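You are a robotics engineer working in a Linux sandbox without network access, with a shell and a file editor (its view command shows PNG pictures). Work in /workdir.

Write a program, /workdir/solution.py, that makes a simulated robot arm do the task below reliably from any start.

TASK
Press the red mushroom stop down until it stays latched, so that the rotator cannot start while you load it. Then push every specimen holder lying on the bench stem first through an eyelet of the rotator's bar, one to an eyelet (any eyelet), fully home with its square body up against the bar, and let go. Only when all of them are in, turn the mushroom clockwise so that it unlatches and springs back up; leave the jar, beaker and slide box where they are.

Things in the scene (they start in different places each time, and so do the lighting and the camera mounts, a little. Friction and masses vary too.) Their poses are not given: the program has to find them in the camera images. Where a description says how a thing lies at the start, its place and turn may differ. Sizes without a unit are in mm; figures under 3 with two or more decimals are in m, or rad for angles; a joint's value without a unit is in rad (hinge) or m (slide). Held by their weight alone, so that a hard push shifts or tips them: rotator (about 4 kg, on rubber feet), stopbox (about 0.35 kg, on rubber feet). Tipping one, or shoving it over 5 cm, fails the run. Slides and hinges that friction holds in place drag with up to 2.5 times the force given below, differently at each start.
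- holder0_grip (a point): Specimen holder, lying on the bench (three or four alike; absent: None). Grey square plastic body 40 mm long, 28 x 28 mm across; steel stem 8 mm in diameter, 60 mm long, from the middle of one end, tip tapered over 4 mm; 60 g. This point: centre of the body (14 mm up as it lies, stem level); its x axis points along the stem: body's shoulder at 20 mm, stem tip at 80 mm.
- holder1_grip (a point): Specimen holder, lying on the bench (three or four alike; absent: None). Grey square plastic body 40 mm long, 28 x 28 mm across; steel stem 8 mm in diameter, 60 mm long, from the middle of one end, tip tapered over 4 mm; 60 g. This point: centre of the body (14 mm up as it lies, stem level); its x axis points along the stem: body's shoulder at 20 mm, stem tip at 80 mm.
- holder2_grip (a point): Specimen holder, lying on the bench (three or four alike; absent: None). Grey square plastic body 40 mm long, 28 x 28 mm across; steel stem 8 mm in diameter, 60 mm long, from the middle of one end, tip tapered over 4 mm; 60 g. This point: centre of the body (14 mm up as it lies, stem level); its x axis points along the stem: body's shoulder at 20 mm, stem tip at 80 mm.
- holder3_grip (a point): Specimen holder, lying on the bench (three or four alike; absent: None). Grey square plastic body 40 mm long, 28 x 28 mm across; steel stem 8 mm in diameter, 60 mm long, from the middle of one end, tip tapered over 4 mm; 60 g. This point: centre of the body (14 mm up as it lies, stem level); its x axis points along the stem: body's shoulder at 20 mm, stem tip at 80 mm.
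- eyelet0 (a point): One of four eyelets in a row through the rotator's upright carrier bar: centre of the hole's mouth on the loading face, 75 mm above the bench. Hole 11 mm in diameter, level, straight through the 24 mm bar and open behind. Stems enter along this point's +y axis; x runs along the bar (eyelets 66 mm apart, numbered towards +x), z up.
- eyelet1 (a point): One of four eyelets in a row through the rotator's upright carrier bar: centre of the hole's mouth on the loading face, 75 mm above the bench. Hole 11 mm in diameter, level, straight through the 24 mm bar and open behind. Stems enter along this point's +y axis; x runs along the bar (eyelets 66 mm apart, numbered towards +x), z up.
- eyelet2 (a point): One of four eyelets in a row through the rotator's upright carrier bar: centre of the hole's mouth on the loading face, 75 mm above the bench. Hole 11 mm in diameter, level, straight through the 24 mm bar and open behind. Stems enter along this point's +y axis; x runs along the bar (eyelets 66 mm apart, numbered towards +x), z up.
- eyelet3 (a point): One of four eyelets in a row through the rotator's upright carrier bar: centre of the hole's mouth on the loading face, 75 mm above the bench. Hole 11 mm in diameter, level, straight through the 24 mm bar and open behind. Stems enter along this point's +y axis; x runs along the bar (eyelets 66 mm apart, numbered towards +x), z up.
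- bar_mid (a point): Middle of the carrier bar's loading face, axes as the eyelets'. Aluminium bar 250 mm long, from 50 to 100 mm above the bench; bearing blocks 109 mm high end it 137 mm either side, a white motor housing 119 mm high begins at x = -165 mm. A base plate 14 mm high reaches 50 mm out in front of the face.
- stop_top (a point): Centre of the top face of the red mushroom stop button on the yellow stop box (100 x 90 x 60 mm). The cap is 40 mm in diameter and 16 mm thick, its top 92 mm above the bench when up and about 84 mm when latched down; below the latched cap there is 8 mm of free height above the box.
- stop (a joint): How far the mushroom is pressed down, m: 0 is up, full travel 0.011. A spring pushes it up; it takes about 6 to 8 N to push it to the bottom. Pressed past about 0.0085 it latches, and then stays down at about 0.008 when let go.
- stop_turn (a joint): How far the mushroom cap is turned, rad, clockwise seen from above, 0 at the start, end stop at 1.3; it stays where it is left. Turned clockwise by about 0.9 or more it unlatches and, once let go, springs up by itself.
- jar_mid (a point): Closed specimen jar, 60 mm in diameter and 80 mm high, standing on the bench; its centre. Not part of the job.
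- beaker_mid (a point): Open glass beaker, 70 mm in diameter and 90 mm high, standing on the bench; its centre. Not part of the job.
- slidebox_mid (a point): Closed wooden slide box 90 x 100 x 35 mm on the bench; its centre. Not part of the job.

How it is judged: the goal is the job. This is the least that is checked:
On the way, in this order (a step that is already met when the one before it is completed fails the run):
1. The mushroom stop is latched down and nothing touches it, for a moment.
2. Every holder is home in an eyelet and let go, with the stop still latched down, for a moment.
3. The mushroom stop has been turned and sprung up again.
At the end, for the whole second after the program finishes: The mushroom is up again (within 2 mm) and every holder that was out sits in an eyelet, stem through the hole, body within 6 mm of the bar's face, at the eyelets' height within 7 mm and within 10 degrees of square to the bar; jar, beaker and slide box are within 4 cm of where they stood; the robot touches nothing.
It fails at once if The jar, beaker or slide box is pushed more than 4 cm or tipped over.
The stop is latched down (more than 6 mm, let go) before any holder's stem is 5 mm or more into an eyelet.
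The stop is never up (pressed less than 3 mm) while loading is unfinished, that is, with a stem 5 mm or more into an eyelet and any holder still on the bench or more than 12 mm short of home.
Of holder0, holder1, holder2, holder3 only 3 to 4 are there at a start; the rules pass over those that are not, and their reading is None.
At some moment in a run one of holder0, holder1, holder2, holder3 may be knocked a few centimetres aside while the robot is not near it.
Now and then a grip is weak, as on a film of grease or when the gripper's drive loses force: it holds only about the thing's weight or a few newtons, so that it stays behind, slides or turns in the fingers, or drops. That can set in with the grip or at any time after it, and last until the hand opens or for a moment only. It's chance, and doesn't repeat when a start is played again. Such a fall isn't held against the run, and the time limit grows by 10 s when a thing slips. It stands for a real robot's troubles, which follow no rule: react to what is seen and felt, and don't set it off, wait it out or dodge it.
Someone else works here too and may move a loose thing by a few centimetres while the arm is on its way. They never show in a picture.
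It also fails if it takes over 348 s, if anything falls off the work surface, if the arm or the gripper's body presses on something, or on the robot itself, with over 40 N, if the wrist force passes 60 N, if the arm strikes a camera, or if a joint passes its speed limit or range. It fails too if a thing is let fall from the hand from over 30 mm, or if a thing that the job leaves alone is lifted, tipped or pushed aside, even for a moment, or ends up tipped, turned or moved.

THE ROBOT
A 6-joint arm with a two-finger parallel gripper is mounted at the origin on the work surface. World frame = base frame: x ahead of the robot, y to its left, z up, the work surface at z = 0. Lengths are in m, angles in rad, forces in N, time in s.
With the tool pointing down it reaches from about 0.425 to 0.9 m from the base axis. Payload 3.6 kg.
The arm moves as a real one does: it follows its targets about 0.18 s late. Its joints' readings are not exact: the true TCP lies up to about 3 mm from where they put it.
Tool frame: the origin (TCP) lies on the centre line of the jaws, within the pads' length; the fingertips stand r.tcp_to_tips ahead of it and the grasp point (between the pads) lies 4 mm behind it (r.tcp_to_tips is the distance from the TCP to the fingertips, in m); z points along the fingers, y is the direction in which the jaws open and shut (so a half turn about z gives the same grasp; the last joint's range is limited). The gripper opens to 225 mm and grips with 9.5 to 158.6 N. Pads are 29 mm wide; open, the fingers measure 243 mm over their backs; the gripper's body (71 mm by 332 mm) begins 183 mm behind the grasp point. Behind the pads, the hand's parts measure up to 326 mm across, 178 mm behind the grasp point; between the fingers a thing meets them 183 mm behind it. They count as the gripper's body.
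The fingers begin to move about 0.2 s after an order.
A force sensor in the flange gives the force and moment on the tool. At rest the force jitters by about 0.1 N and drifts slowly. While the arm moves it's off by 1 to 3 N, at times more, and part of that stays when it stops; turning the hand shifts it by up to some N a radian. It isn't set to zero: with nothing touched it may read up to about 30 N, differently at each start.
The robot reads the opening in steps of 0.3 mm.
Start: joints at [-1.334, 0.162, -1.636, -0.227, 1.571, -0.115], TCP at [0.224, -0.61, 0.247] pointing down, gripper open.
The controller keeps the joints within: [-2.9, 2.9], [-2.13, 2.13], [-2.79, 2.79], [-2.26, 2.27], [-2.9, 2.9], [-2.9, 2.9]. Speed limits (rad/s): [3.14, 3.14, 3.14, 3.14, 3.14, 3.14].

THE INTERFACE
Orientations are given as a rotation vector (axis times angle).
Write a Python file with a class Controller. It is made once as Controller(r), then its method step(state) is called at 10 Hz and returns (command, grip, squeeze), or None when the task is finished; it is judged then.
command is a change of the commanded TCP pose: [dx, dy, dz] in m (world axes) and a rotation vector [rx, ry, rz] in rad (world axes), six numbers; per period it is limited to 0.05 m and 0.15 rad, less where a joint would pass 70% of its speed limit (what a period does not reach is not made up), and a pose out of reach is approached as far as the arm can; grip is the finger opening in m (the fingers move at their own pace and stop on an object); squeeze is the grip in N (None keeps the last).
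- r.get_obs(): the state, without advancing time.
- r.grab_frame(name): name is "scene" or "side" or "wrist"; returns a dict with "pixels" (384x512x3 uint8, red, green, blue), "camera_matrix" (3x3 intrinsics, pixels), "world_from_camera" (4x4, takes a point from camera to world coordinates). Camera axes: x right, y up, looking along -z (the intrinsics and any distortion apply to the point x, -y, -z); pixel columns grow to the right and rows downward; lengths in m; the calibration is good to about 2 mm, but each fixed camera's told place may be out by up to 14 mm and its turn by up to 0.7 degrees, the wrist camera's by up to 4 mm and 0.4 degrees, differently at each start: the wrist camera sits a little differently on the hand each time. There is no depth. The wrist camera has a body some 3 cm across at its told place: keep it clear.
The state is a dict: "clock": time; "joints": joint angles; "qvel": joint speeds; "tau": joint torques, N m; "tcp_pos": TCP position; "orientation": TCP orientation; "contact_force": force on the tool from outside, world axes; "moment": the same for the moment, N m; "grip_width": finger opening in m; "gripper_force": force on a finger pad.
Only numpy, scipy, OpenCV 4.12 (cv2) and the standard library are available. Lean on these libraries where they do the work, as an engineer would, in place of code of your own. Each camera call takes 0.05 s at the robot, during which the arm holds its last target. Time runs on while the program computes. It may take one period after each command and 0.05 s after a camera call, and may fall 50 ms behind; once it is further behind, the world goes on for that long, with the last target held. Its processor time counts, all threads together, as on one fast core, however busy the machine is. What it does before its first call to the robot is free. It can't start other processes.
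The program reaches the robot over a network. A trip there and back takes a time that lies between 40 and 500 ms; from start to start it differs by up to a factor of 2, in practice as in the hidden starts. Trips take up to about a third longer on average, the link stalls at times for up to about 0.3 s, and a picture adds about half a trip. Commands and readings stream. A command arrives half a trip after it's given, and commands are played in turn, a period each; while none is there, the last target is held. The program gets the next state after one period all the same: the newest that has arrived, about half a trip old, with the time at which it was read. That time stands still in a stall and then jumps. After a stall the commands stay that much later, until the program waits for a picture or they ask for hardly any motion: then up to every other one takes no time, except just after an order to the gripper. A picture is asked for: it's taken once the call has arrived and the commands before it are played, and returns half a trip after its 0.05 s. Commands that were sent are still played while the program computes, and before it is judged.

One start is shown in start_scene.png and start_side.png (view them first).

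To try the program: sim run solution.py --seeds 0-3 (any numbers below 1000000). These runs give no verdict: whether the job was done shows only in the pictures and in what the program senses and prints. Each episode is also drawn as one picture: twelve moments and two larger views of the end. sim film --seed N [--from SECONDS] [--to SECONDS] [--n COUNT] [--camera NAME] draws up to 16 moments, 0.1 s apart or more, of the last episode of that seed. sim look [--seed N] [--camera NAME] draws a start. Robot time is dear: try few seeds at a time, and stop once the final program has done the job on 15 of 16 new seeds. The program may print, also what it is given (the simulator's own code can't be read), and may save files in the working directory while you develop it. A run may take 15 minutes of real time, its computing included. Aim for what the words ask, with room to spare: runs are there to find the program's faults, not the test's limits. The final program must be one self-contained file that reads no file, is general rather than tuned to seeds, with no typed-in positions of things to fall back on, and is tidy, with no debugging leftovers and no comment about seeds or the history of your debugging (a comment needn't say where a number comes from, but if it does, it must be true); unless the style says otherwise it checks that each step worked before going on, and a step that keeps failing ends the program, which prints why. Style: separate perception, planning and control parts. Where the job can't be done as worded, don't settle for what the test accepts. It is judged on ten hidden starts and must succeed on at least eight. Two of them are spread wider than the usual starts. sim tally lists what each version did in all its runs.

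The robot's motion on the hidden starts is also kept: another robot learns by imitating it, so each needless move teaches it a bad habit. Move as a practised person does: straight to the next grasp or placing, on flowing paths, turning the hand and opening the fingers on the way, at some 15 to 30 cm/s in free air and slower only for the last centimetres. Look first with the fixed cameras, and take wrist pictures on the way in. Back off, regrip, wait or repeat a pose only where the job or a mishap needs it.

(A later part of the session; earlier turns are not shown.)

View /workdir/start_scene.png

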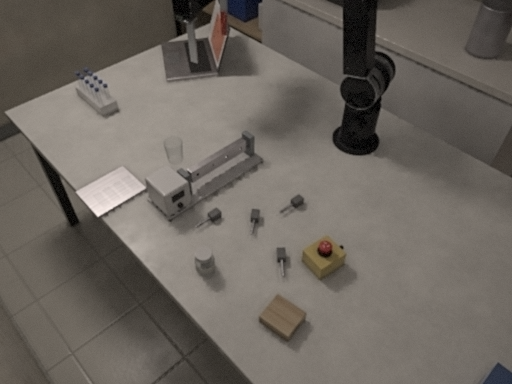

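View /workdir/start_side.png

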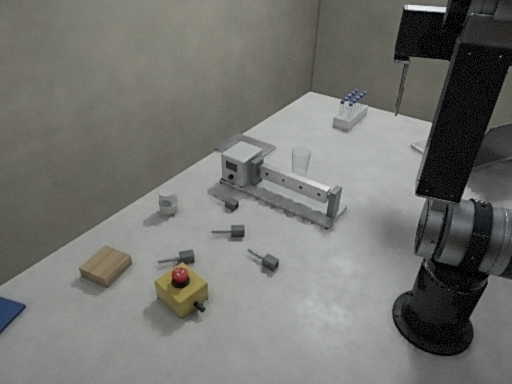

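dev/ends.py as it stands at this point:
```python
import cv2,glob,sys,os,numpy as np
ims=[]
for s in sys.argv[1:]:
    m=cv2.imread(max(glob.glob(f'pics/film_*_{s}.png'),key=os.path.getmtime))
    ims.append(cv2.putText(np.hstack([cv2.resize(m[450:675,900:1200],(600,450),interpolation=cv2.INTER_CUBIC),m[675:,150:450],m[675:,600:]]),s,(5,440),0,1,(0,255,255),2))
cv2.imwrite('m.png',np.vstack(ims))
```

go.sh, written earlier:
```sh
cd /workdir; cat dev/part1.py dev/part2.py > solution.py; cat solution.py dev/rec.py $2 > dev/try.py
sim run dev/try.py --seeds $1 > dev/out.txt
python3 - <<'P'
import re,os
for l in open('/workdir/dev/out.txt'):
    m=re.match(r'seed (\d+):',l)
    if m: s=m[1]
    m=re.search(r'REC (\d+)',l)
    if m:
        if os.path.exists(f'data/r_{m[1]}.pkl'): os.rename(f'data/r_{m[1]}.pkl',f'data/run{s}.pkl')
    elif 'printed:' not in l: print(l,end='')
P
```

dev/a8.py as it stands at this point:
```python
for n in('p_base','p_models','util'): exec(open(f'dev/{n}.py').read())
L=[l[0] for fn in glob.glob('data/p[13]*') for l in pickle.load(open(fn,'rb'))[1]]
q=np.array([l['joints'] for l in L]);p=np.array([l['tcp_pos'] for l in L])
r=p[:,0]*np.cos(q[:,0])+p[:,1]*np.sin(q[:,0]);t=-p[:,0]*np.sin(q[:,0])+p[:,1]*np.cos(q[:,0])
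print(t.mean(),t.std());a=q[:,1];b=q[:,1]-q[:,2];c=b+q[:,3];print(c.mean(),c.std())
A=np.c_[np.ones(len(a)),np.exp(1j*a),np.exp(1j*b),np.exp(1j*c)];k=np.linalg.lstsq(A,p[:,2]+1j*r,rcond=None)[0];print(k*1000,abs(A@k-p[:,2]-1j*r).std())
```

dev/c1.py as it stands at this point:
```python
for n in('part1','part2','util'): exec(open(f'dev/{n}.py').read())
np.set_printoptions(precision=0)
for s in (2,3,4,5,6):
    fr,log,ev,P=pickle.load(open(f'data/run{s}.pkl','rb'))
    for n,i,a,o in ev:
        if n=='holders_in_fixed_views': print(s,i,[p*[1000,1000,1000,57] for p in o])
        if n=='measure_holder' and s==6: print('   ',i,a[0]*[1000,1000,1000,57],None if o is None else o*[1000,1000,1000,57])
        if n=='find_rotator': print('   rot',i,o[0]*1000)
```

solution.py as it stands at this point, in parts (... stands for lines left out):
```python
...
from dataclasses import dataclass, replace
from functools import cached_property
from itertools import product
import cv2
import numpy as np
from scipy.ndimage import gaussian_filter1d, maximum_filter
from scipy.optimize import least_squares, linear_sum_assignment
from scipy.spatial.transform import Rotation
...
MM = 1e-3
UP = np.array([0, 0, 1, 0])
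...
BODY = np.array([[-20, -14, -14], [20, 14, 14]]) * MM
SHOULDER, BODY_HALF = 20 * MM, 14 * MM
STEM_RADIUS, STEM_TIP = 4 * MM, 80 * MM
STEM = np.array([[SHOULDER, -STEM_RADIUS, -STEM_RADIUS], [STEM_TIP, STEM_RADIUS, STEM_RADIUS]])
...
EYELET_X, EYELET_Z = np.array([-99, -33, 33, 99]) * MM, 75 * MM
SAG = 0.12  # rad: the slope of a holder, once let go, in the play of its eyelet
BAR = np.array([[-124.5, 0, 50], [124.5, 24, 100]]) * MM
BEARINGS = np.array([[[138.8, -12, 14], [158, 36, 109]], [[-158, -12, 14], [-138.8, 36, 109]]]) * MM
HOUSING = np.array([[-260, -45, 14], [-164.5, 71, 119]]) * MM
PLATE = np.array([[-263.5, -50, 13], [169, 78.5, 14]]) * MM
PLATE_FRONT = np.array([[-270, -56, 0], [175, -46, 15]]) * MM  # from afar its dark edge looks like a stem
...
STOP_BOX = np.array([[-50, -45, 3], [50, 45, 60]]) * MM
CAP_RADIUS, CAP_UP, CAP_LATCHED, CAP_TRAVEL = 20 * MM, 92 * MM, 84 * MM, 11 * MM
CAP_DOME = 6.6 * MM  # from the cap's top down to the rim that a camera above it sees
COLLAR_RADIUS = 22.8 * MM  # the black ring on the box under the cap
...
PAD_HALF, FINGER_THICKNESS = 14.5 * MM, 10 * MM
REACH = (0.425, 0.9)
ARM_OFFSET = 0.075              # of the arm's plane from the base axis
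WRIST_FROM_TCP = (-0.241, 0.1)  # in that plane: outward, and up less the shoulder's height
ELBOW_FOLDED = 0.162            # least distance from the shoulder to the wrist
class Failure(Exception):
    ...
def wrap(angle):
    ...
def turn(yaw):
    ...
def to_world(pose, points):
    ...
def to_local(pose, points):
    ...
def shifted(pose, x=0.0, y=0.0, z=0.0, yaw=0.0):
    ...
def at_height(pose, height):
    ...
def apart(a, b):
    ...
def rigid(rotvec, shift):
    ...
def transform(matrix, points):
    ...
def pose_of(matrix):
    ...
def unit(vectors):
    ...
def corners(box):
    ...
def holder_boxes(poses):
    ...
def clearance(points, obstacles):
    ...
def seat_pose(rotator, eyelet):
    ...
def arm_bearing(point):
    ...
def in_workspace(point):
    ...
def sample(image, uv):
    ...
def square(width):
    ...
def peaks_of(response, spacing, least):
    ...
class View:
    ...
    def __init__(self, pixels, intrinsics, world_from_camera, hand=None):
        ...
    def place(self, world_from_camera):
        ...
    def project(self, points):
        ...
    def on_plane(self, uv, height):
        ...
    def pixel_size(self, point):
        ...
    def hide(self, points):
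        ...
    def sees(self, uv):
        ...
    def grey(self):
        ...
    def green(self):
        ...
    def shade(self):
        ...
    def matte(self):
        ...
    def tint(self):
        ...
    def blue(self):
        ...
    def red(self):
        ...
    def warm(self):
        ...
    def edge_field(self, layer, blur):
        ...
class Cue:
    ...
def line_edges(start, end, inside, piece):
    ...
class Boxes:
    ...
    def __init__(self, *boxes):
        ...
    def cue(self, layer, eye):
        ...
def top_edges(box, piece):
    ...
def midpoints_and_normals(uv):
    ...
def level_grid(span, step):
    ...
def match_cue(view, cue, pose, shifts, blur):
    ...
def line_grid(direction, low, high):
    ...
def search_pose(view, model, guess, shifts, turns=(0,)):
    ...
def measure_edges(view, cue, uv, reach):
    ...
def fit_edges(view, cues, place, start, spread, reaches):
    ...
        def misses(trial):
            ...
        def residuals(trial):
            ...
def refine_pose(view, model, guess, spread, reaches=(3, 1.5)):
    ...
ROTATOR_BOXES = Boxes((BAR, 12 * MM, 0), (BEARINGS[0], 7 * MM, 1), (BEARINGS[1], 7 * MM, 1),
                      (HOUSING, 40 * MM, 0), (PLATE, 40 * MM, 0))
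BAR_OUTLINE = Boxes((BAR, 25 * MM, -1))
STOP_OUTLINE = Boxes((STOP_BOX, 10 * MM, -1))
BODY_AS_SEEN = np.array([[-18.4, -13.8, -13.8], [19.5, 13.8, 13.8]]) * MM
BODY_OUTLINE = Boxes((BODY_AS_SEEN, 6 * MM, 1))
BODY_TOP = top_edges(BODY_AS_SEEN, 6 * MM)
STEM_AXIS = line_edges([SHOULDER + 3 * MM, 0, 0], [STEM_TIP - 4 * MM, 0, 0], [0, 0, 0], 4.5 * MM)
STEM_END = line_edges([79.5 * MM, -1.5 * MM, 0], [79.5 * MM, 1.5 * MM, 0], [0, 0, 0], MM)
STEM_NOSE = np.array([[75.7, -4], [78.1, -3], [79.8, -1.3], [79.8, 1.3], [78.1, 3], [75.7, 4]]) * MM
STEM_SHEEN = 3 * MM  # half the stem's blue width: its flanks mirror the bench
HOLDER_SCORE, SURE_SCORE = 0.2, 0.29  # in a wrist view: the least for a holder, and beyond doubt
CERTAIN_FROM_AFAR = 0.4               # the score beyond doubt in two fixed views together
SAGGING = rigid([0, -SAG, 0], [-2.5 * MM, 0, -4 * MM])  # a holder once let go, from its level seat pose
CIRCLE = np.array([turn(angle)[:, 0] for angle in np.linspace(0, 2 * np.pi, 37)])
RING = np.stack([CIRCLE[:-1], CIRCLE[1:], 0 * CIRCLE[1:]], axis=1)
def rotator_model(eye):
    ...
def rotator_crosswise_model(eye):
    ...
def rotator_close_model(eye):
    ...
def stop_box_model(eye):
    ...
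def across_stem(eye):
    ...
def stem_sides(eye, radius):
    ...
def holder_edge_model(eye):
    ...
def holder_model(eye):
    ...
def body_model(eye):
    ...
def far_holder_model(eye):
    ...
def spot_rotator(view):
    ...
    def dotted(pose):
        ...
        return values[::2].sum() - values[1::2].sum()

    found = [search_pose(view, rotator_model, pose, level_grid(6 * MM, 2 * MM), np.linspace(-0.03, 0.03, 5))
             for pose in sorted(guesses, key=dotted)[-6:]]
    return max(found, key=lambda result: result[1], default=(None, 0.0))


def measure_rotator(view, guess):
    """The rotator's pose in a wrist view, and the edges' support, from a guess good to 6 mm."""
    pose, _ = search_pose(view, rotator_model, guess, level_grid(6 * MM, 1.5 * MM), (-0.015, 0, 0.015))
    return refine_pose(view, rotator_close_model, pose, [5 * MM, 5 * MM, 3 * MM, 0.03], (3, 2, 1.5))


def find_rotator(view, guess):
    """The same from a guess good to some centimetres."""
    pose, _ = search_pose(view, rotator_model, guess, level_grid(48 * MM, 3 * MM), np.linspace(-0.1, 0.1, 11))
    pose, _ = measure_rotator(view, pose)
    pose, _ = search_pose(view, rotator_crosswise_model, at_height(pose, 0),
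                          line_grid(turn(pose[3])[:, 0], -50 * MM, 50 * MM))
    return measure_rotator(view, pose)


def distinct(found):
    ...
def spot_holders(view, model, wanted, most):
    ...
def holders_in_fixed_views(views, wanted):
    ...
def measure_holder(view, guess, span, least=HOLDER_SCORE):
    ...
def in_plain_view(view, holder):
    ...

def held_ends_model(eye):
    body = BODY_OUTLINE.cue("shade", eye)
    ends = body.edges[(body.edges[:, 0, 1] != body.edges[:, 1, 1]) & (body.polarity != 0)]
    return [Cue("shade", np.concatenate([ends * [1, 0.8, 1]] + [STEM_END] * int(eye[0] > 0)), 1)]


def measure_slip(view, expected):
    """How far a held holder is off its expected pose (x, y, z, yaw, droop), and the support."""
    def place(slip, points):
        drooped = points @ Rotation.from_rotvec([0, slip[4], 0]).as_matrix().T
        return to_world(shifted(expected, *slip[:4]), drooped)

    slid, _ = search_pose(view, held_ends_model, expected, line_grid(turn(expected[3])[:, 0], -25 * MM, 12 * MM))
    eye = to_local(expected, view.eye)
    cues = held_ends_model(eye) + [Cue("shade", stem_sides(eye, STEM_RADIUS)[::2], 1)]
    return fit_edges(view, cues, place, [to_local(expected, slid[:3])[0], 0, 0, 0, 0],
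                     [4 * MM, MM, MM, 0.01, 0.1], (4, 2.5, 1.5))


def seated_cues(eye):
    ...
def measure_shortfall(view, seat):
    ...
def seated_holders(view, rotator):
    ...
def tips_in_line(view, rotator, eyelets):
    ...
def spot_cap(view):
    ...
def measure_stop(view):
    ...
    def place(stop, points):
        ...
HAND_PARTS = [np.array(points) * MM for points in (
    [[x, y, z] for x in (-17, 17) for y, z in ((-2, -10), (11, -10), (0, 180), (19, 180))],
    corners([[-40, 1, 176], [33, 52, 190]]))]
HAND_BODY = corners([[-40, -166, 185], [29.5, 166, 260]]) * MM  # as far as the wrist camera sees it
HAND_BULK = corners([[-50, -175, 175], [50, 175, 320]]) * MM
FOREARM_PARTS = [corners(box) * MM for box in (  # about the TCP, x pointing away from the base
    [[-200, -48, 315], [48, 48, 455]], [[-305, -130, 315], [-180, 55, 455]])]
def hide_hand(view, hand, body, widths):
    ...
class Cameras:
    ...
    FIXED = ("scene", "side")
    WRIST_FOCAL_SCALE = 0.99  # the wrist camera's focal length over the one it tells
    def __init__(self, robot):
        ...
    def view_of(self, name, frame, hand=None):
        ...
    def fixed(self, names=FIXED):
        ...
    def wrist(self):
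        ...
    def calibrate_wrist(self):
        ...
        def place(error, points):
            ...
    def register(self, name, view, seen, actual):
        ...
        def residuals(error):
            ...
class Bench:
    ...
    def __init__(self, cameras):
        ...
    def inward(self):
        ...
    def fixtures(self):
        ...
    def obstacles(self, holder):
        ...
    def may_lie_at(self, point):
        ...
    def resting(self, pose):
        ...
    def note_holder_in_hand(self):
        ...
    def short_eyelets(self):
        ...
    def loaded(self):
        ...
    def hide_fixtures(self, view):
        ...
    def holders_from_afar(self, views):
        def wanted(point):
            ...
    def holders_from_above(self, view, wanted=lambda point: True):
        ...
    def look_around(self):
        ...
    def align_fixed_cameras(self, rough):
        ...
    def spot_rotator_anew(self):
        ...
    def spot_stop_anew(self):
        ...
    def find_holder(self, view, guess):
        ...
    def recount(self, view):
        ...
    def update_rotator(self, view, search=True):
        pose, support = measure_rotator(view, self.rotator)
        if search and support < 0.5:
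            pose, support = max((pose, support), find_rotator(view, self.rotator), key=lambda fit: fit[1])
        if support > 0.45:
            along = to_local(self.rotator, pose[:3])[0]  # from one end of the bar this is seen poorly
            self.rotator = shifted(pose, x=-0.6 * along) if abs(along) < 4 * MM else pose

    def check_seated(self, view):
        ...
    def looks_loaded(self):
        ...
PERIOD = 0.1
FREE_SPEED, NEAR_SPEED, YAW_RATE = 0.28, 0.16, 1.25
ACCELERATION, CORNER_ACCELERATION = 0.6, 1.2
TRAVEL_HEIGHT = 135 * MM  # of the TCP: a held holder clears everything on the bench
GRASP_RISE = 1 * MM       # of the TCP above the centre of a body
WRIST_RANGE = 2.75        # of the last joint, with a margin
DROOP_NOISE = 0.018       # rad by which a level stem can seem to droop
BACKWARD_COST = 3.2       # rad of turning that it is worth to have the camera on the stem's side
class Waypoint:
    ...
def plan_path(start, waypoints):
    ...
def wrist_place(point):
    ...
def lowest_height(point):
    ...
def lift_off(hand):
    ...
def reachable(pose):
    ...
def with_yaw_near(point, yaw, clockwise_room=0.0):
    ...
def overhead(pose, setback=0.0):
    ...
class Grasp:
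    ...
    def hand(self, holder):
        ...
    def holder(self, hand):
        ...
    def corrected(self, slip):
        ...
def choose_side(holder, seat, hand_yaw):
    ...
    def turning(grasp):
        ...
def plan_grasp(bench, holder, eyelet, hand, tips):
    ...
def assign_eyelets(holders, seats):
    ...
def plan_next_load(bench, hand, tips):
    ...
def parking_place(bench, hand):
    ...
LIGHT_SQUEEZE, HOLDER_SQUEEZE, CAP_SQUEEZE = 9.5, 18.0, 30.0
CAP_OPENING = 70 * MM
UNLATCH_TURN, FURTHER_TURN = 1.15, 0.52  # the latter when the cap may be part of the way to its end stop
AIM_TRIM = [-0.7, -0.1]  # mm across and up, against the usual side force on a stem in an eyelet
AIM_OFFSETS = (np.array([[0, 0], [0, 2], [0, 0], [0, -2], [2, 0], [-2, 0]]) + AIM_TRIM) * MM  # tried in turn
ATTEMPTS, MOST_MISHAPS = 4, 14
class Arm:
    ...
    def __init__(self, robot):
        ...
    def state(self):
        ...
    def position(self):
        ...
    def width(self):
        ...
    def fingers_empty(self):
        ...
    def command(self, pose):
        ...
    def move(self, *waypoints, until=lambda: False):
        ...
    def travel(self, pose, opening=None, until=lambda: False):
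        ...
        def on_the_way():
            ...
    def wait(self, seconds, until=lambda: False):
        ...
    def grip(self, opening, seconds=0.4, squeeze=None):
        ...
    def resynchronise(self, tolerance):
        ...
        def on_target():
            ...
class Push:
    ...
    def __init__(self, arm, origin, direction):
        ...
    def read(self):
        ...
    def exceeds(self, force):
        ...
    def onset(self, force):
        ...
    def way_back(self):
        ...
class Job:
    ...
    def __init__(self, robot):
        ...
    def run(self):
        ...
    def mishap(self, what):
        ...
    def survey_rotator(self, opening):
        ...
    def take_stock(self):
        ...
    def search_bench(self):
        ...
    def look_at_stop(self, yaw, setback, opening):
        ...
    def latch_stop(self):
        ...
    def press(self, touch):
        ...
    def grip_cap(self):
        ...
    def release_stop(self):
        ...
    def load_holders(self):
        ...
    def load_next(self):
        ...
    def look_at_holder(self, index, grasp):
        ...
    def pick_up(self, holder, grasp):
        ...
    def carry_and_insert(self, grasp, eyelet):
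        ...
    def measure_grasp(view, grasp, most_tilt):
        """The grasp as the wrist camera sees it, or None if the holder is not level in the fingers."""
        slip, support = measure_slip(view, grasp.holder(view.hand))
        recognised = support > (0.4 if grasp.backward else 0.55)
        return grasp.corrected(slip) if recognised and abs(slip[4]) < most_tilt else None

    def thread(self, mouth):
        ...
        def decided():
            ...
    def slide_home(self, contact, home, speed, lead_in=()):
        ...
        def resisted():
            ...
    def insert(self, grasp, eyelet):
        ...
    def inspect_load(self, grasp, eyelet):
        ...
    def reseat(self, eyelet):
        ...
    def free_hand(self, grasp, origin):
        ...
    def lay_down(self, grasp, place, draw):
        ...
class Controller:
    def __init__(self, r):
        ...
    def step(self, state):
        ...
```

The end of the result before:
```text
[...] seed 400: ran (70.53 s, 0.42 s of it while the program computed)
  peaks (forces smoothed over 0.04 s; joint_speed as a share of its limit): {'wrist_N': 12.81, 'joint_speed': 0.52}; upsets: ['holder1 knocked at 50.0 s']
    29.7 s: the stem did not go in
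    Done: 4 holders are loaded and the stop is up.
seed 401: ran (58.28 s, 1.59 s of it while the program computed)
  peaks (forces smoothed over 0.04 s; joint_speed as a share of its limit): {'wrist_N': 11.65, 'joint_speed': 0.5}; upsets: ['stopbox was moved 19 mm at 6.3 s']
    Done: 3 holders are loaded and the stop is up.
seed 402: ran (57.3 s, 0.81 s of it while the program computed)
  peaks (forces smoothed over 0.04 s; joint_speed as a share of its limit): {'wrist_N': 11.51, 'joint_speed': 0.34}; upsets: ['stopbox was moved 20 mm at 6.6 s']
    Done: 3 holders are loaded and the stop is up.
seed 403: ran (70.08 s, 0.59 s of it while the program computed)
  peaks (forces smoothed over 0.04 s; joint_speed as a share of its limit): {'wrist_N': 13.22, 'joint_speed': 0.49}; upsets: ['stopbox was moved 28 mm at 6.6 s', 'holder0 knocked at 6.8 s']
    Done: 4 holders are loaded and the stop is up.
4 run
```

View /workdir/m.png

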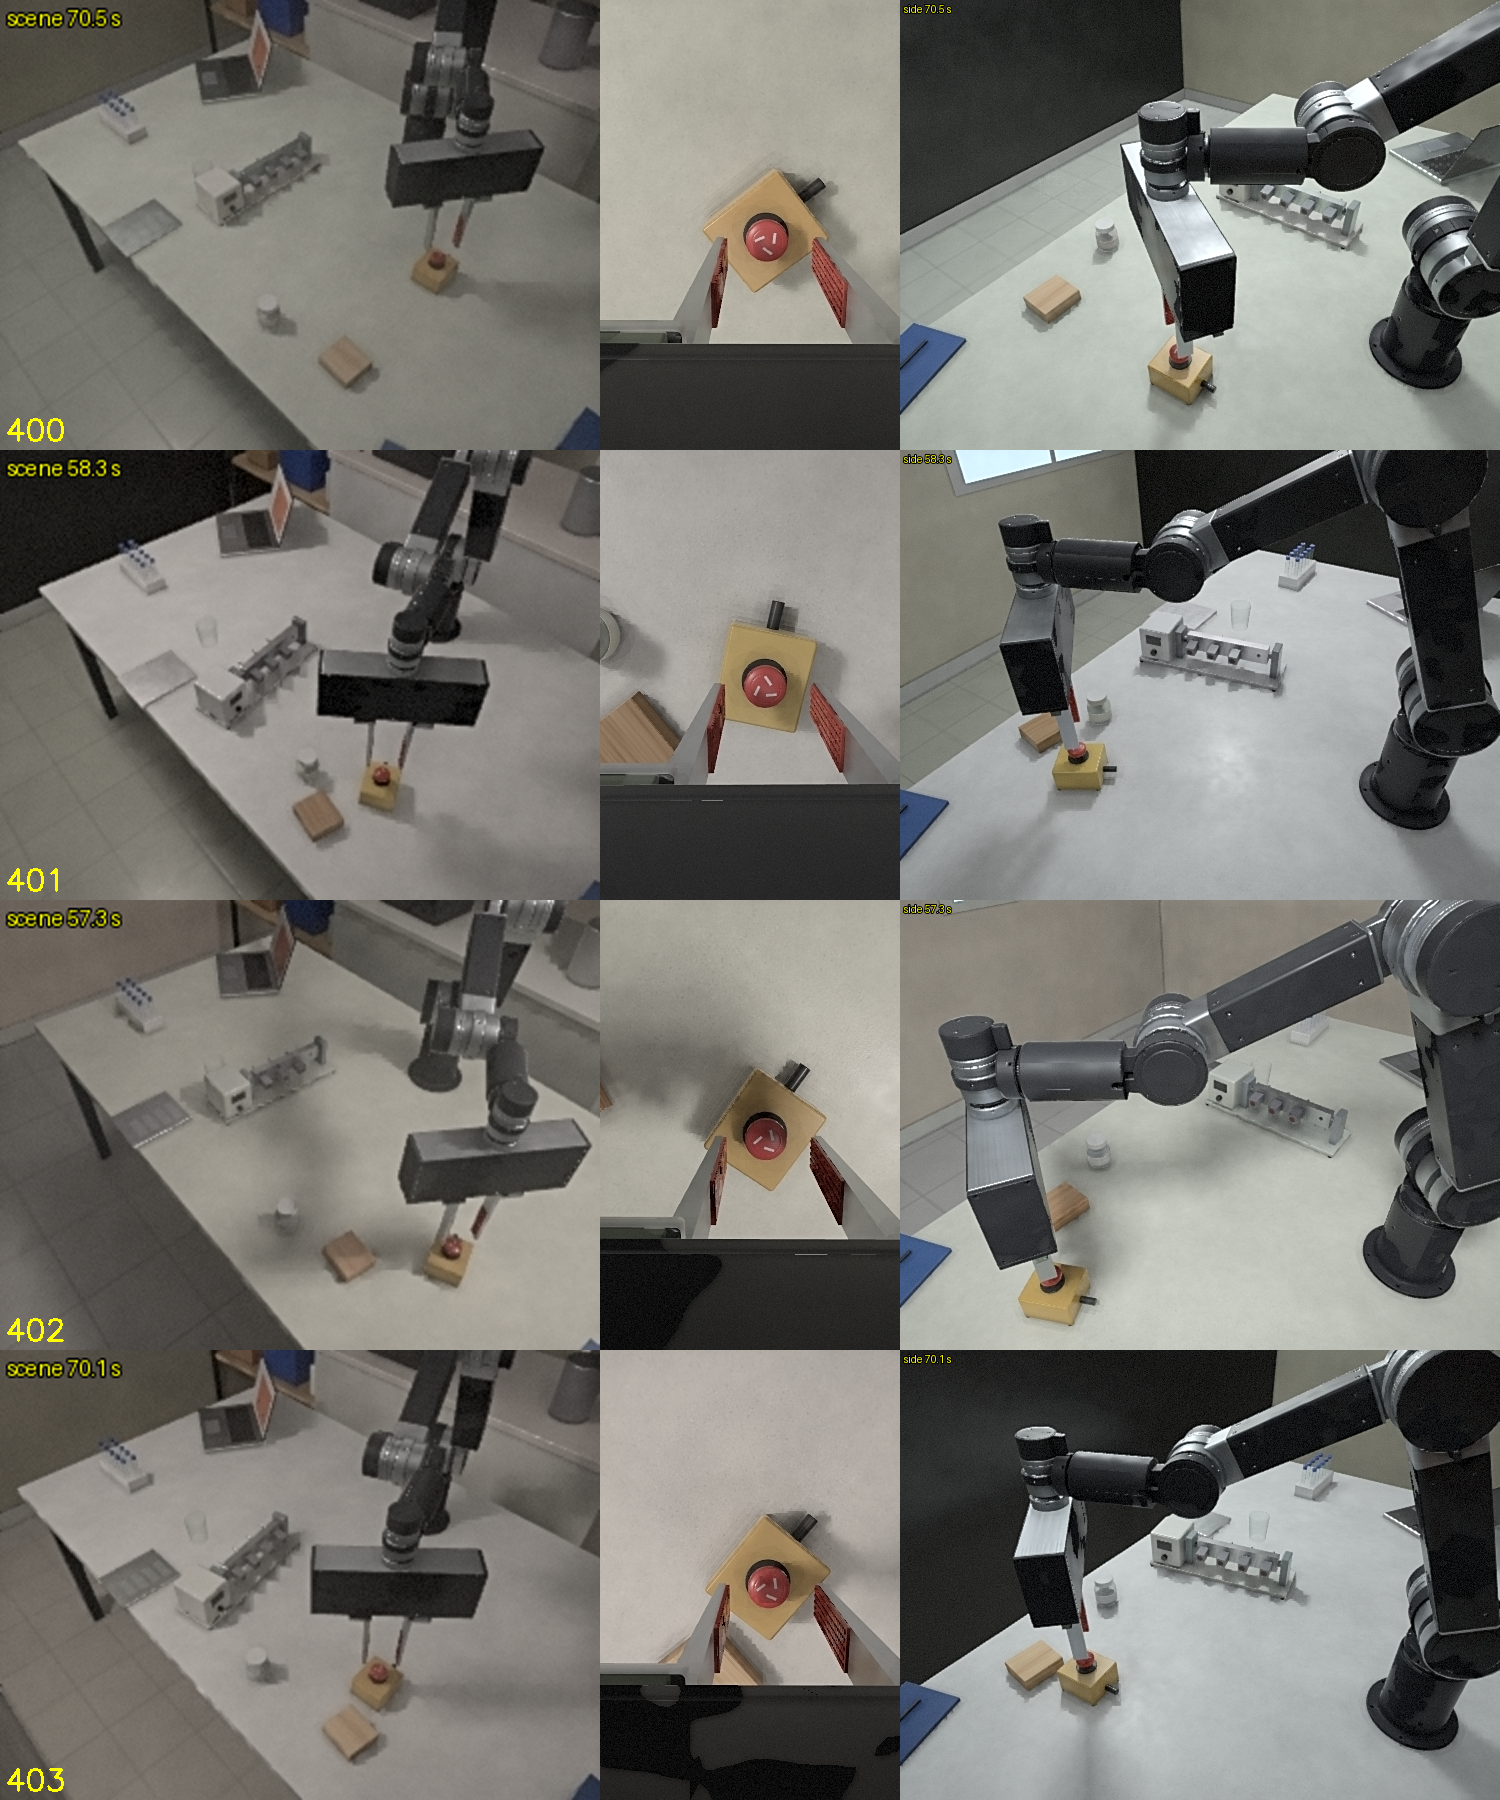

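```bash
cd /workdir && sim run solution.py --seeds 404-407 | grep -v "printed:\|drawn" && python3 dev/ends.py 404 405 406 407
```

View /workdir/m.png

```text
seed 404: ran (67.01 s, 0.84 s of it while the program computed)
  peaks (forces smoothed over 0.04 s; joint_speed as a share of its limit): {'wrist_N': 11.17, 'joint_speed': 0.53}; upsets: ['stopbox was moved 27 mm at 7.1 s', 'holder1 knocked at 52.0 s']
    Done: 4 holders are loaded and the stop is up.
seed 405: ran (83.48 s, 2.37 s of it while the program computed)
  peaks (forces smoothed over 0.04 s; joint_speed as a share of its limit): {'wrist_N': 14.17, 'joint_speed': 0.56}; upsets: ['holder3 knocked at 56.1 s']
    34.3 s: a holder is not fully home
    59.7 s: the rotator does not look fully loaded
    65.0 s: a holder is not fully home
    Done: 3 holders are loaded and the stop is up.
seed 406: ran (81.62 s, 0.66 s of it while the program computed)
  peaks (forces smoothed over 0.04 s; joint_speed as a share of its limit): {'wrist_N': 20.99, 'joint_speed': 0.54}; upsets: ['holder3 knocked at 43.3 s']
    19.0 s: the stem did not go in
    30.4 s: the holder slipped out of the fingers
    65.8 s: a holder is not fully home
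    Done: 4 holders are loaded and the stop is up.
seed 407: ran (80.48 s, 2.48 s of it while the program computed)
  peaks (forces smoothed over 0.04 s; joint_speed as a share of its limit): {'wrist_N': 15.49, 'joint_speed': 0.49}; upsets: ['holder2 knocked at 49.0 s']
    41.1 s: the stem did not go in
    52.1 s: the rotator does not look fully loaded
    56.6 s: a holder is not fully home
    67.1 s: the rotator does not look fully loaded
    Done: 3 holders are loaded and the stop is up.
4 run
```

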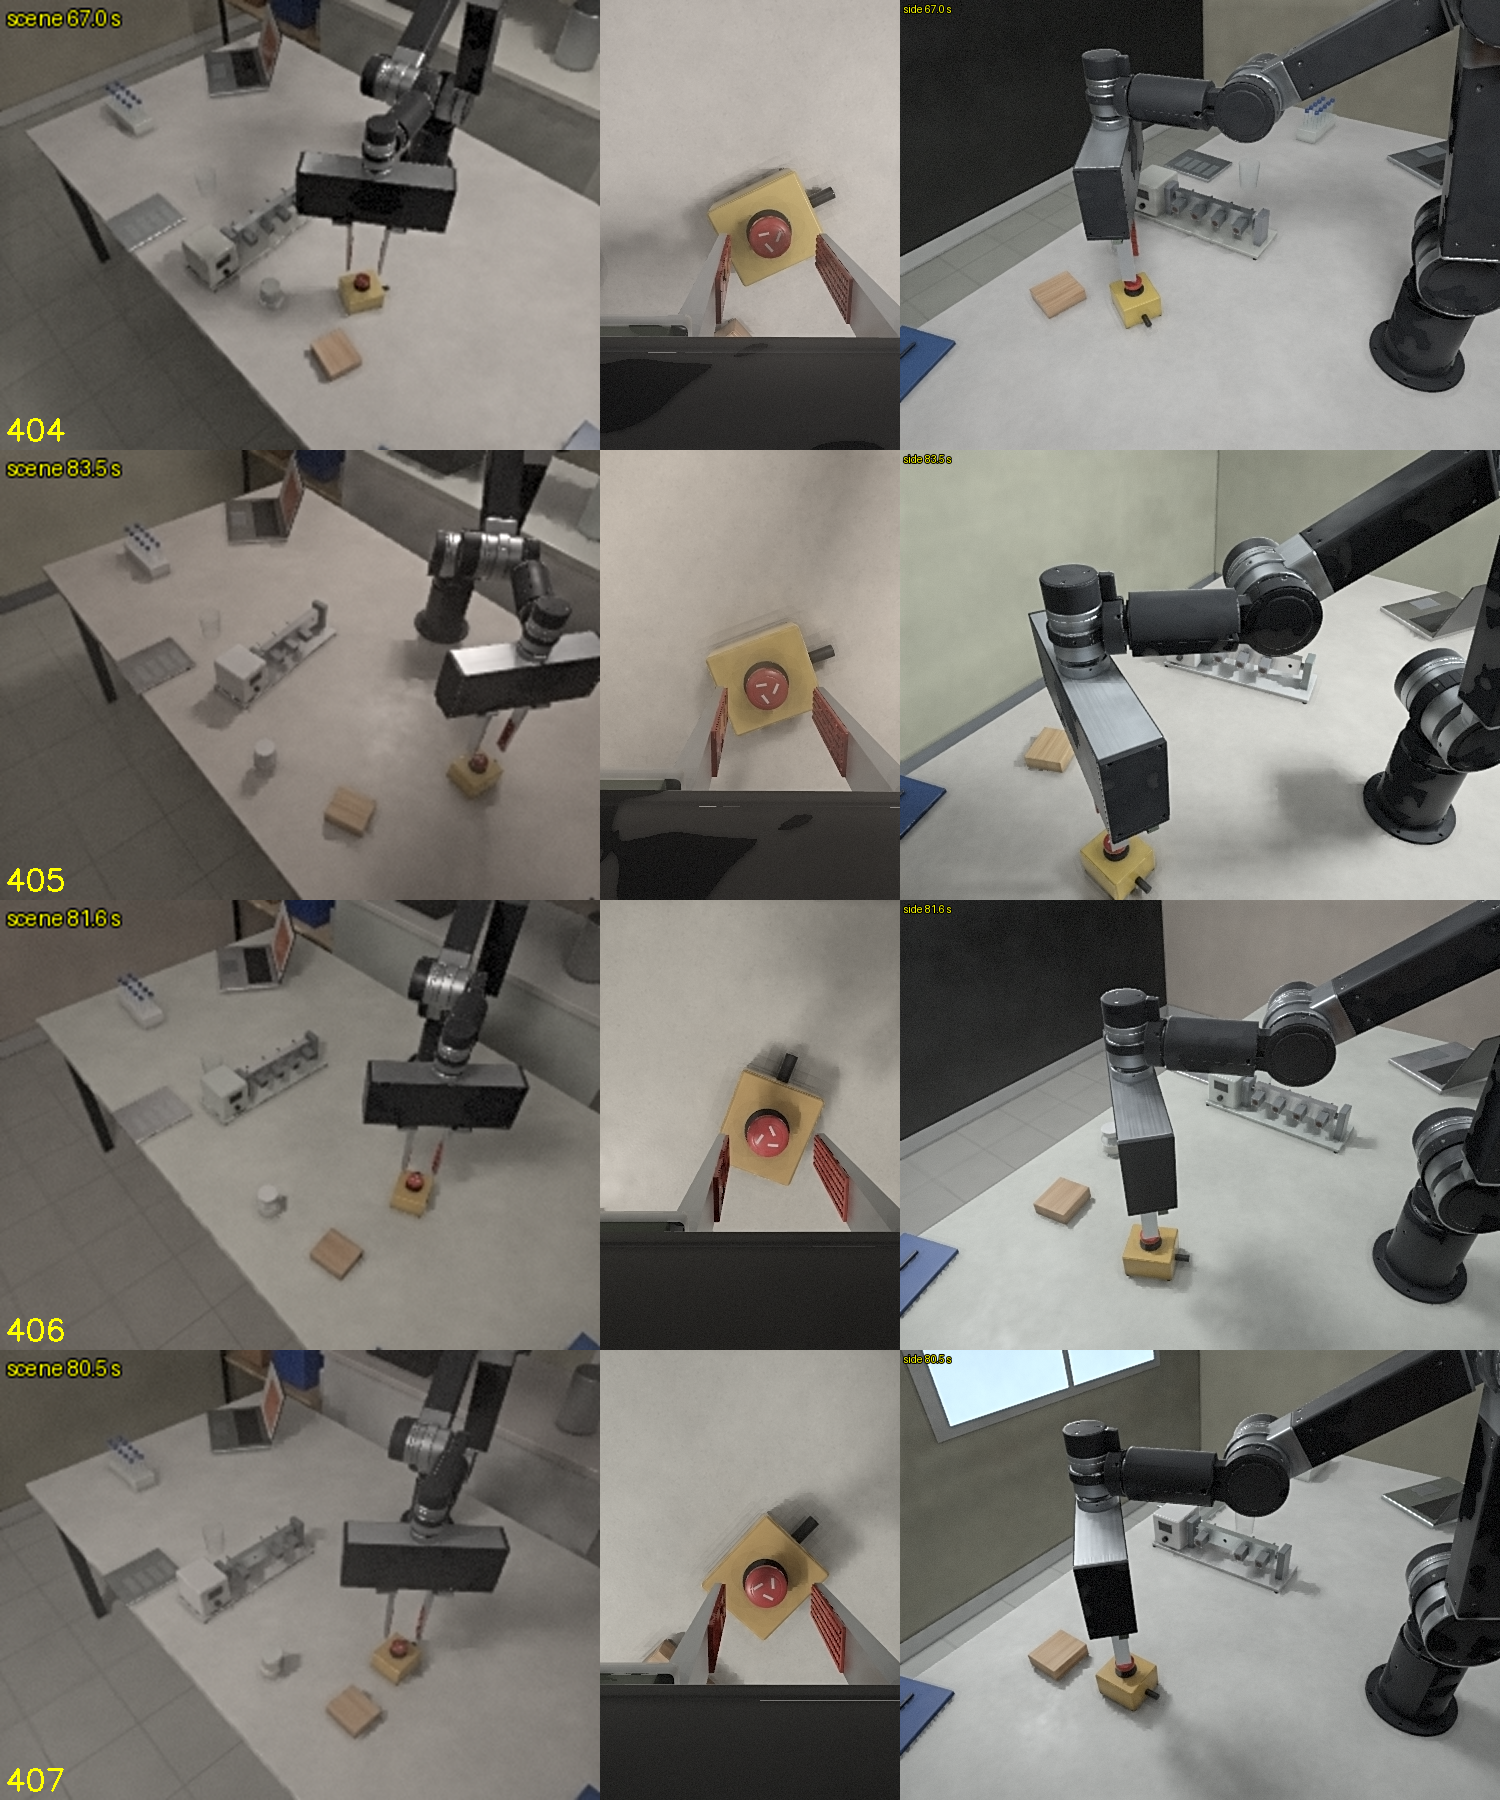

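```bash
cd /workdir && sim film --seed 406 --from 15.5 --to 19.2 --n 12 --camera wrist; sim film --seed 407 --from 37.5 --to 41.2 --n 12 --camera wrist;  sim film --seed 400 --from 26.2 --to 29.9 --n 12 --camera wrist; python3 - <<'E'
import cv2,glob,os,numpy as np
rows=[]
for p in sorted(glob.glob('pics/*.png'),key=os.path.getmtime)[-3:]:
    m=cv2.imread(p);print(p,m.shape);h,w=m.shape[0]//3,m.shape[1]//4
    rows.append(np.hstack([cv2.resize(m[r*h+int(.25*h):r*h+int(.68*h),c*w+int(.47*w):c*w+int(.6*w)],(165,410),interpolation=cv2.INTER_CUBIC) for r in range(3) for c in range(4)]))
cv2.imwrite('m.png',np.vstack(rows))
E
```

View /workdir/m.png

```text
picture: /workdir/pics/part_7_406.png
picture: /workdir/pics/part_8_407.png
picture: /workdir/pics/part_9_400.png
pics/part_7_406.png (675, 1200, 3)
pics/part_8_407.png (675, 1200, 3)
pics/part_9_400.png (675, 1200, 3)
```

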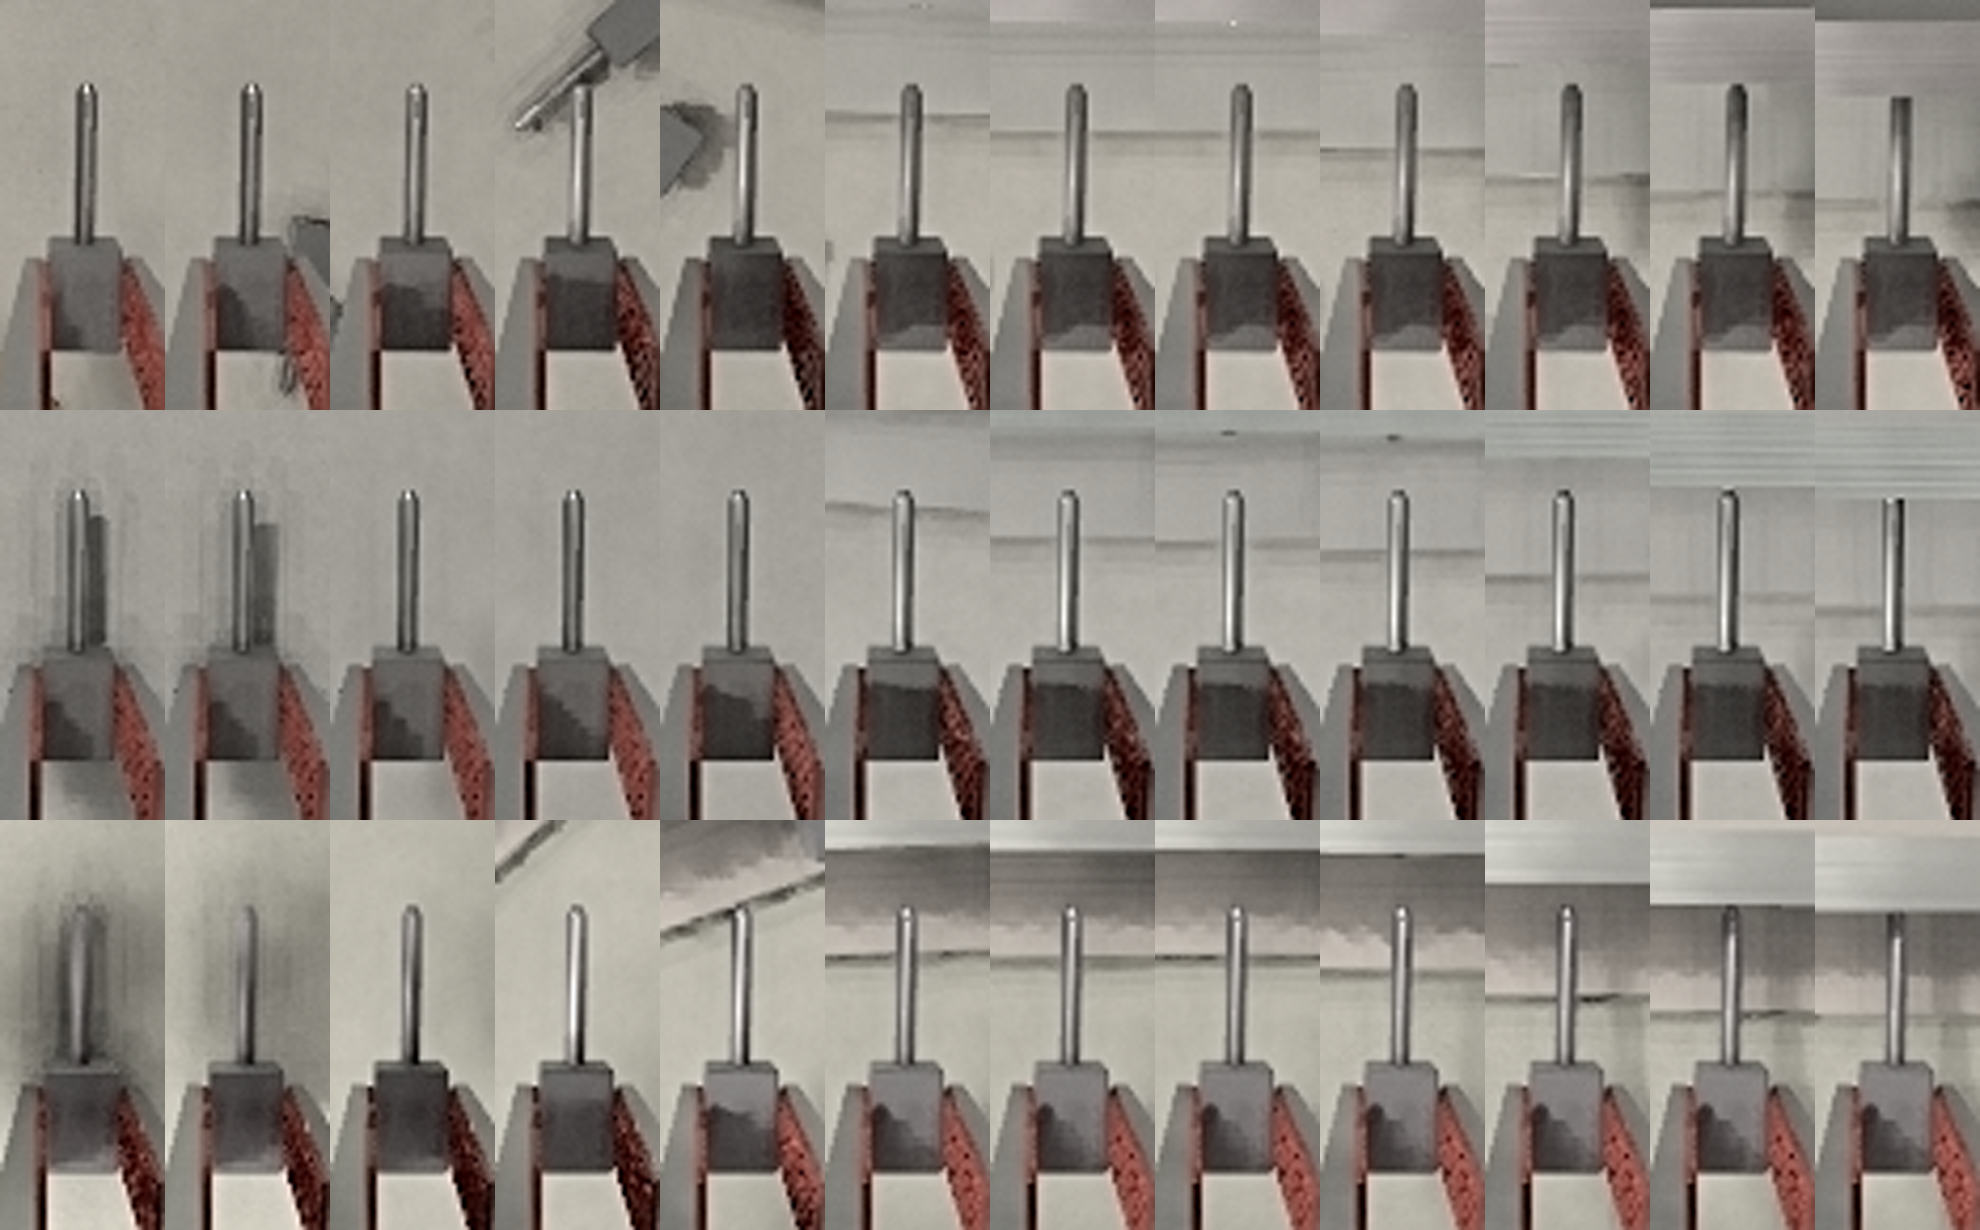

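```bash
cd /workdir && cat > dev/x_cut.py <<'E'

_st=Controller.step
Controller.step=lambda s,st: None if st['clock']>46 else _st(s,st)
E
bash dev/go.sh 400,406,407 dev/x_cut.py | grep -v drawn; cat > dev/c14.py <<'E'
for n in('part1','part2','util'): exec(open(f'dev/{n}.py').read())
print('seed e  dir | rot x,z vs survey | survey z, level | slip lat, droop | hand x,z vs survey eyelet (z abs-76) | Fx Fz')
for s in map(int,sys.argv[1:]):
    fr,log,ev,P=pickle.load(open(f'data/run{s}.pkl','rb'))
    T=np.array([st['clock'] for st,o in log]);X=np.array([st['tcp_pos'] for st,o in log]);F=np.array([st['contact_force'] for st,o in log])
    h=P[0][3];k=next(i for i,x in enumerate(h) if x[1]>2.2);level=-(h[k][0]+h[k-1][0])/2
    for t,o,d,h in P:
        if abs(d[2])<.1 and -.003<h[-1][0]<.0045 and abs(o[2]-.075)<.008 and any(n=='measure_slip' and abs(fr[i]['obs']['clock']-t)<.3 for n,i,a,_ in ev):
            last=lambda name:[x for n,i,a,x in ev if n==name and fr[i]['obs']['clock']<t+.1][-1]
            sv=[x for n,i,a,x in ev if n=='find_rotator'][0][0];sl=last('measure_slip')[0]*1000;r=to_local(sv,last('measure_rotator')[0][:3])*1000
            k=(T>t)&(T<t+3.5);dep=(X-o)@d;a=np.cross(d,[0,0,1]);ins=k&(dep>.008)&(dep<.057);blocked=not ins.any()
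            if blocked: ins=k&(dep>dep[k].max()-.001)
            f=F[ins].mean(0)-F[k&(dep>-.006)&(dep<-.001)][:3].mean(0);l=to_local(sv,o);e=abs(EYELET_X-l[0]).argmin()
            yaw=pose_of(rigid(log[np.argmax(k)+5][0]['orientation'],[0,0,0]))[3]
            print('%3d %d %s | %4.1f %4.1f | %4.1f %4.1f | %4.1f %4.0f | %4.1f %4.1f (%4.1f) | %4.1f %4.1f %s'%(s,e,'FB'[int(yaw>0)],r[0],r[2],sv[2]*1000,level*1000,sl[1]+.08*sl[3],sl[4],(l[0]-EYELET_X[e])*1000,l[2]*1000-76,o[2]*1000-76,f@a,f[2],'BLOCK '+str(np.array(h[-2:])*[1000,1]).replace('\n','') if blocked else ''))
E
python3 dev/c14.py 1 2 4 6 102 103 104 105 106 107 202 203 301 303 400 406 407
```

```text
seed 400: ran (47.88 s, 0.5 s of it while the program computed)
  peaks (forces smoothed over 0.04 s; joint_speed as a share of its limit): {'wrist_N': 10.34, 'joint_speed': 0.52}
seed 406: ran (47.59 s, 0.43 s of it while the program computed)
  peaks (forces smoothed over 0.04 s; joint_speed as a share of its limit): {'wrist_N': 11.95, 'joint_speed': 0.54}; upsets: ['holder3 knocked at 38.7 s']
    18.9 s: the stem did not go in
seed 407: ran (47.64 s, 0.47 s of it while the program computed)
  peaks (forces smoothed over 0.04 s; joint_speed as a share of its limit): {'wrist_N': 13.6, 'joint_speed': 0.49}; upsets: ['holder2 knocked at 45.7 s']
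3 run
seed e  dir | rot x,z vs survey | survey z, level | slip lat, droop | hand x,z vs survey eyelet (z abs-76) | Fx Fz
  1 2 F |  0.1 -1.4 | -0.8 -1.7 |  0.4    3 |  0.5  1.2 ( 0.4) | -0.6 -0.6 
  1 1 F | -0.2 -0.7 | -0.8 -1.7 |  0.6    4 |  0.4  1.2 ( 0.4) |  0.7 -0.4 
  1 3 B | -0.2 -0.7 | -0.8 -1.7 | -0.6    1 | -0.8  1.2 ( 0.4) |  3.5 -2.1 
  1 0 B | -0.2 -0.7 | -0.8 -1.7 | -0.4    6 | -0.6  1.2 ( 0.4) |  6.5 -3.6 
  2 2 F |  0.1 -0.4 | -2.1 -1.8 | -0.2   -1 | -0.1  2.5 ( 0.4) |  1.8 -2.8 
  2 1 F | -0.1  0.4 | -2.1 -1.8 | -0.4   41 | -0.5  4.4 ( 2.3) |  3.0 -4.6 
  2 3 F |  0.1 -0.4 | -2.1 -1.8 |  0.5    0 |  0.6  2.5 ( 0.4) | -0.9 -0.0 
  2 0 F |  2.2 -0.6 | -2.1 -1.8 |  0.0  -13 |  2.3  2.5 ( 0.4) | -5.2  0.2 
  4 3 F | -0.5 -0.1 | -1.6 -1.8 |  0.4   -9 | -0.0  2.0 ( 0.4) |  0.3 -0.4 
  4 1 B | -0.5 -0.1 | -1.6 -1.8 | -0.7   -2 | -1.1  2.0 ( 0.4) |  3.6 -1.4 
  4 2 F | -0.6 -0.0 | -1.6 -1.8 | -0.3    6 | -0.9  2.0 ( 0.4) |  1.4 -0.5 
  6 1 F | -0.4 -0.5 | -1.2 -2.1 | -0.2    5 | -0.7  1.6 ( 0.4) |  5.7 -3.9 
  6 0 F | -1.0  0.1 | -1.2 -2.1 | -0.4   -2 | -1.3  1.6 ( 0.4) |  7.3 -3.0 
  6 2 F | -0.2 -0.5 | -1.2 -2.1 | -0.2    1 | -0.4  1.6 ( 0.4) |  4.7 -3.6 
  6 3 F | -0.2 -0.7 | -1.2 -2.1 | -0.0  -20 | -0.1  1.6 ( 0.4) |  2.0 -2.3 
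102 2 B |  0.0  0.0 | -1.5 -1.6 | -0.5    5 | -0.5  1.9 ( 0.4) |  0.2 -0.0 
102 3 F | -0.6 -1.1 | -1.5 -1.6 |  1.0  -27 |  0.8  1.9 ( 0.4) |  0.1 -0.3 
102 0 B | -0.6 -1.1 | -1.5 -1.6 | -0.1   30 | -0.3  2.9 ( 1.4) |  1.7 -3.6 
102 1 F | -0.6 -0.0 | -1.5 -1.6 |  0.1  -20 | -0.4  1.9 ( 0.4) |  1.1 -0.3 
103 0 F |  0.5  0.3 | -1.5 -2.0 |  0.7   71 |  1.0  6.1 ( 4.6) |  0.2  0.6 
103 1 F | -0.4  0.1 | -1.5 -2.0 |  0.4   -2 |  0.5  1.9 ( 0.4) |  1.9 -3.1 
103 2 F |  0.0 -0.9 | -1.5 -2.0 |  0.8    8 |  0.9  1.9 ( 0.4) |  2.2 -3.2 
104 2 B |  0.0  0.0 | -2.4 -1.8 | -0.0  -13 |  0.0  2.8 ( 0.4) |  0.3 -0.6 
104 3 F | -1.2  0.4 | -2.4 -1.8 |  2.2  -26 |  1.8  2.8 ( 0.4) | -0.2  0.6 BLOCK [[3.12 1.26] [3.12 1.26]]
104 3 F | -1.1  0.1 | -2.4 -1.8 |  0.6  -38 | -0.1  4.4 ( 2.0) | -5.1 -2.7 
104 0 F | -0.4  1.8 | -2.4 -1.8 |  0.6  -20 | -0.0  2.8 ( 0.4) |  1.4 -2.6 
104 1 F | -1.1  1.2 | -2.4 -1.8 |  0.2   17 | -0.7  2.8 ( 0.4) |  2.1 -1.8 
105 2 B |  0.0  0.0 | -2.1 -1.0 | -0.8  -39 | -0.0  2.5 ( 0.4) |  3.2 -1.7 
105 3 B |  0.0  0.0 | -2.1 -1.0 | -1.9   -8 |  0.0  2.5 ( 0.4) |  0.1  0.0 
105 0 B |  0.0  0.0 | -2.1 -1.0 | -0.5  -11 | -0.0  2.5 ( 0.4) |  1.9 -1.4 
106 2 F | -0.4 -0.1 | -1.9 -1.9 | -0.6   -8 | -0.8  2.3 ( 0.4) |  0.3 -1.1 
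106 1 B | -0.4 -0.1 | -1.9 -1.9 |  0.2   37 | -0.2  2.3 ( 0.4) |  2.3 -3.7 
106 0 F |  0.1  0.8 | -1.9 -1.9 |  0.2  -14 |  0.2  2.3 ( 0.4) |  1.6 -2.5 
107 3 B |  0.0  0.0 | -1.3 -1.4 |  0.1  -26 |  0.0  1.7 ( 0.4) |  1.6 -1.1 
107 1 B |  0.0  0.0 | -1.3 -1.4 | -0.7  -26 | -0.0  1.7 ( 0.4) |  2.4 -2.4 
107 2 B |  0.0  0.0 | -1.3 -1.4 | -0.4   -2 | -0.0  1.7 ( 0.4) |  3.7 -2.7 
107 0 F | -1.6  0.8 | -1.3 -1.4 | -0.1   20 | -0.1  1.9 ( 0.6) |  2.2 -1.9 
202 3 B |  0.0  0.0 | -2.4 -1.3 | -0.7  -21 | -0.0  2.8 ( 0.4) |  0.3 -0.0 
202 2 B |  0.0  0.0 | -2.4 -1.3 | -0.2  -25 |  0.0  2.8 ( 0.4) | -0.2  0.0 
202 1 B |  0.0  0.0 | -2.4 -1.3 | -0.1  -21 | -0.0  2.8 ( 0.4) |  3.1 -2.0 
202 0 B |  0.0  0.0 | -2.4 -1.3 | -1.4  -31 | -0.0  2.8 ( 0.4) |  0.4 -0.2 
203 3 F | -0.1 -0.1 | -1.4 -1.5 |  0.3   48 |  0.1  4.1 ( 2.8) |  0.7 -5.4 
203 2 F | -0.3 -0.4 | -1.4 -1.5 | -0.7   -8 | -0.6  1.8 ( 0.4) |  1.5 -0.9 
203 0 B | -0.3 -0.4 | -1.4 -1.5 | -1.2  -56 |  0.1  1.8 ( 0.4) |  1.5 -3.4 
203 1 B | -0.3 -0.4 | -1.4 -1.5 | -1.1  -15 |  0.1  1.8 ( 0.4) |  1.7 -2.4 
301 1 F | -0.3  0.4 | -2.7 -2.2 |  1.3  -18 |  1.2  3.1 ( 0.4) |  0.6 -1.5 
301 2 F | -0.2 -0.1 | -2.7 -2.2 |  0.4  -46 |  0.2  3.1 ( 0.4) |  2.3 -4.8 
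301 0 F |  0.4  1.0 | -2.7 -2.2 | -0.1  -26 |  0.0  3.1 ( 0.4) |  0.7 -3.3 
303 3 F | -0.2 -0.0 | -1.3 -1.6 |  0.5  -15 |  0.2  1.7 ( 0.4) |  0.2 -0.0 
303 2 F |  0.1 -0.5 | -1.3 -1.6 |  0.5   21 |  0.3  1.9 ( 0.6) |  0.8 -0.3 
303 0 F | -0.3  1.4 | -1.3 -1.6 | -0.2   24 | -0.4  2.1 ( 0.9) |  3.6 -4.0 
400 2 F | -0.6 -0.0 | -1.7 -1.5 |  0.3   27 |  0.6  2.3 ( 0.6) |  0.1  0.2 
400 1 F | -0.5 -0.1 | -1.7 -1.5 | -0.5  -14 | -0.3  1.6 (-0.1) |  0.5 -0.6 
400 0 B | -0.5 -0.1 | -1.7 -1.5 | -0.2  -16 |  0.2  1.6 (-0.1) |  0.4 -0.2 
406 2 F |  1.0 -0.7 | -1.7 -1.6 |  0.7    9 |  1.6  1.6 (-0.1) |  0.4  0.2 BLOCK [[0.19 7.51] [0.19 7.51]]
406 2 F |  0.1 -0.1 | -1.7 -1.6 |  0.7    8 |  1.8  3.6 ( 1.9) | -1.7 -6.4 
406 1 F |  0.4  0.2 | -1.7 -1.6 |  0.5  -36 |  1.4  1.6 (-0.1) | -0.2 -0.4 
407 0 F | -1.0  1.3 | -1.1 -1.2 |  0.1   -2 |  0.5  1.0 (-0.1) | -0.2  0.1 
407 3 B | -1.0  1.3 | -1.1 -1.2 | -0.1    4 |  0.3  1.0 (-0.1) |  0.4  0.4 
407 2 F | -0.4 -0.4 | -1.1 -1.2 |  0.6   12 |  1.2  1.0 (-0.1) | -0.1  0.1
```

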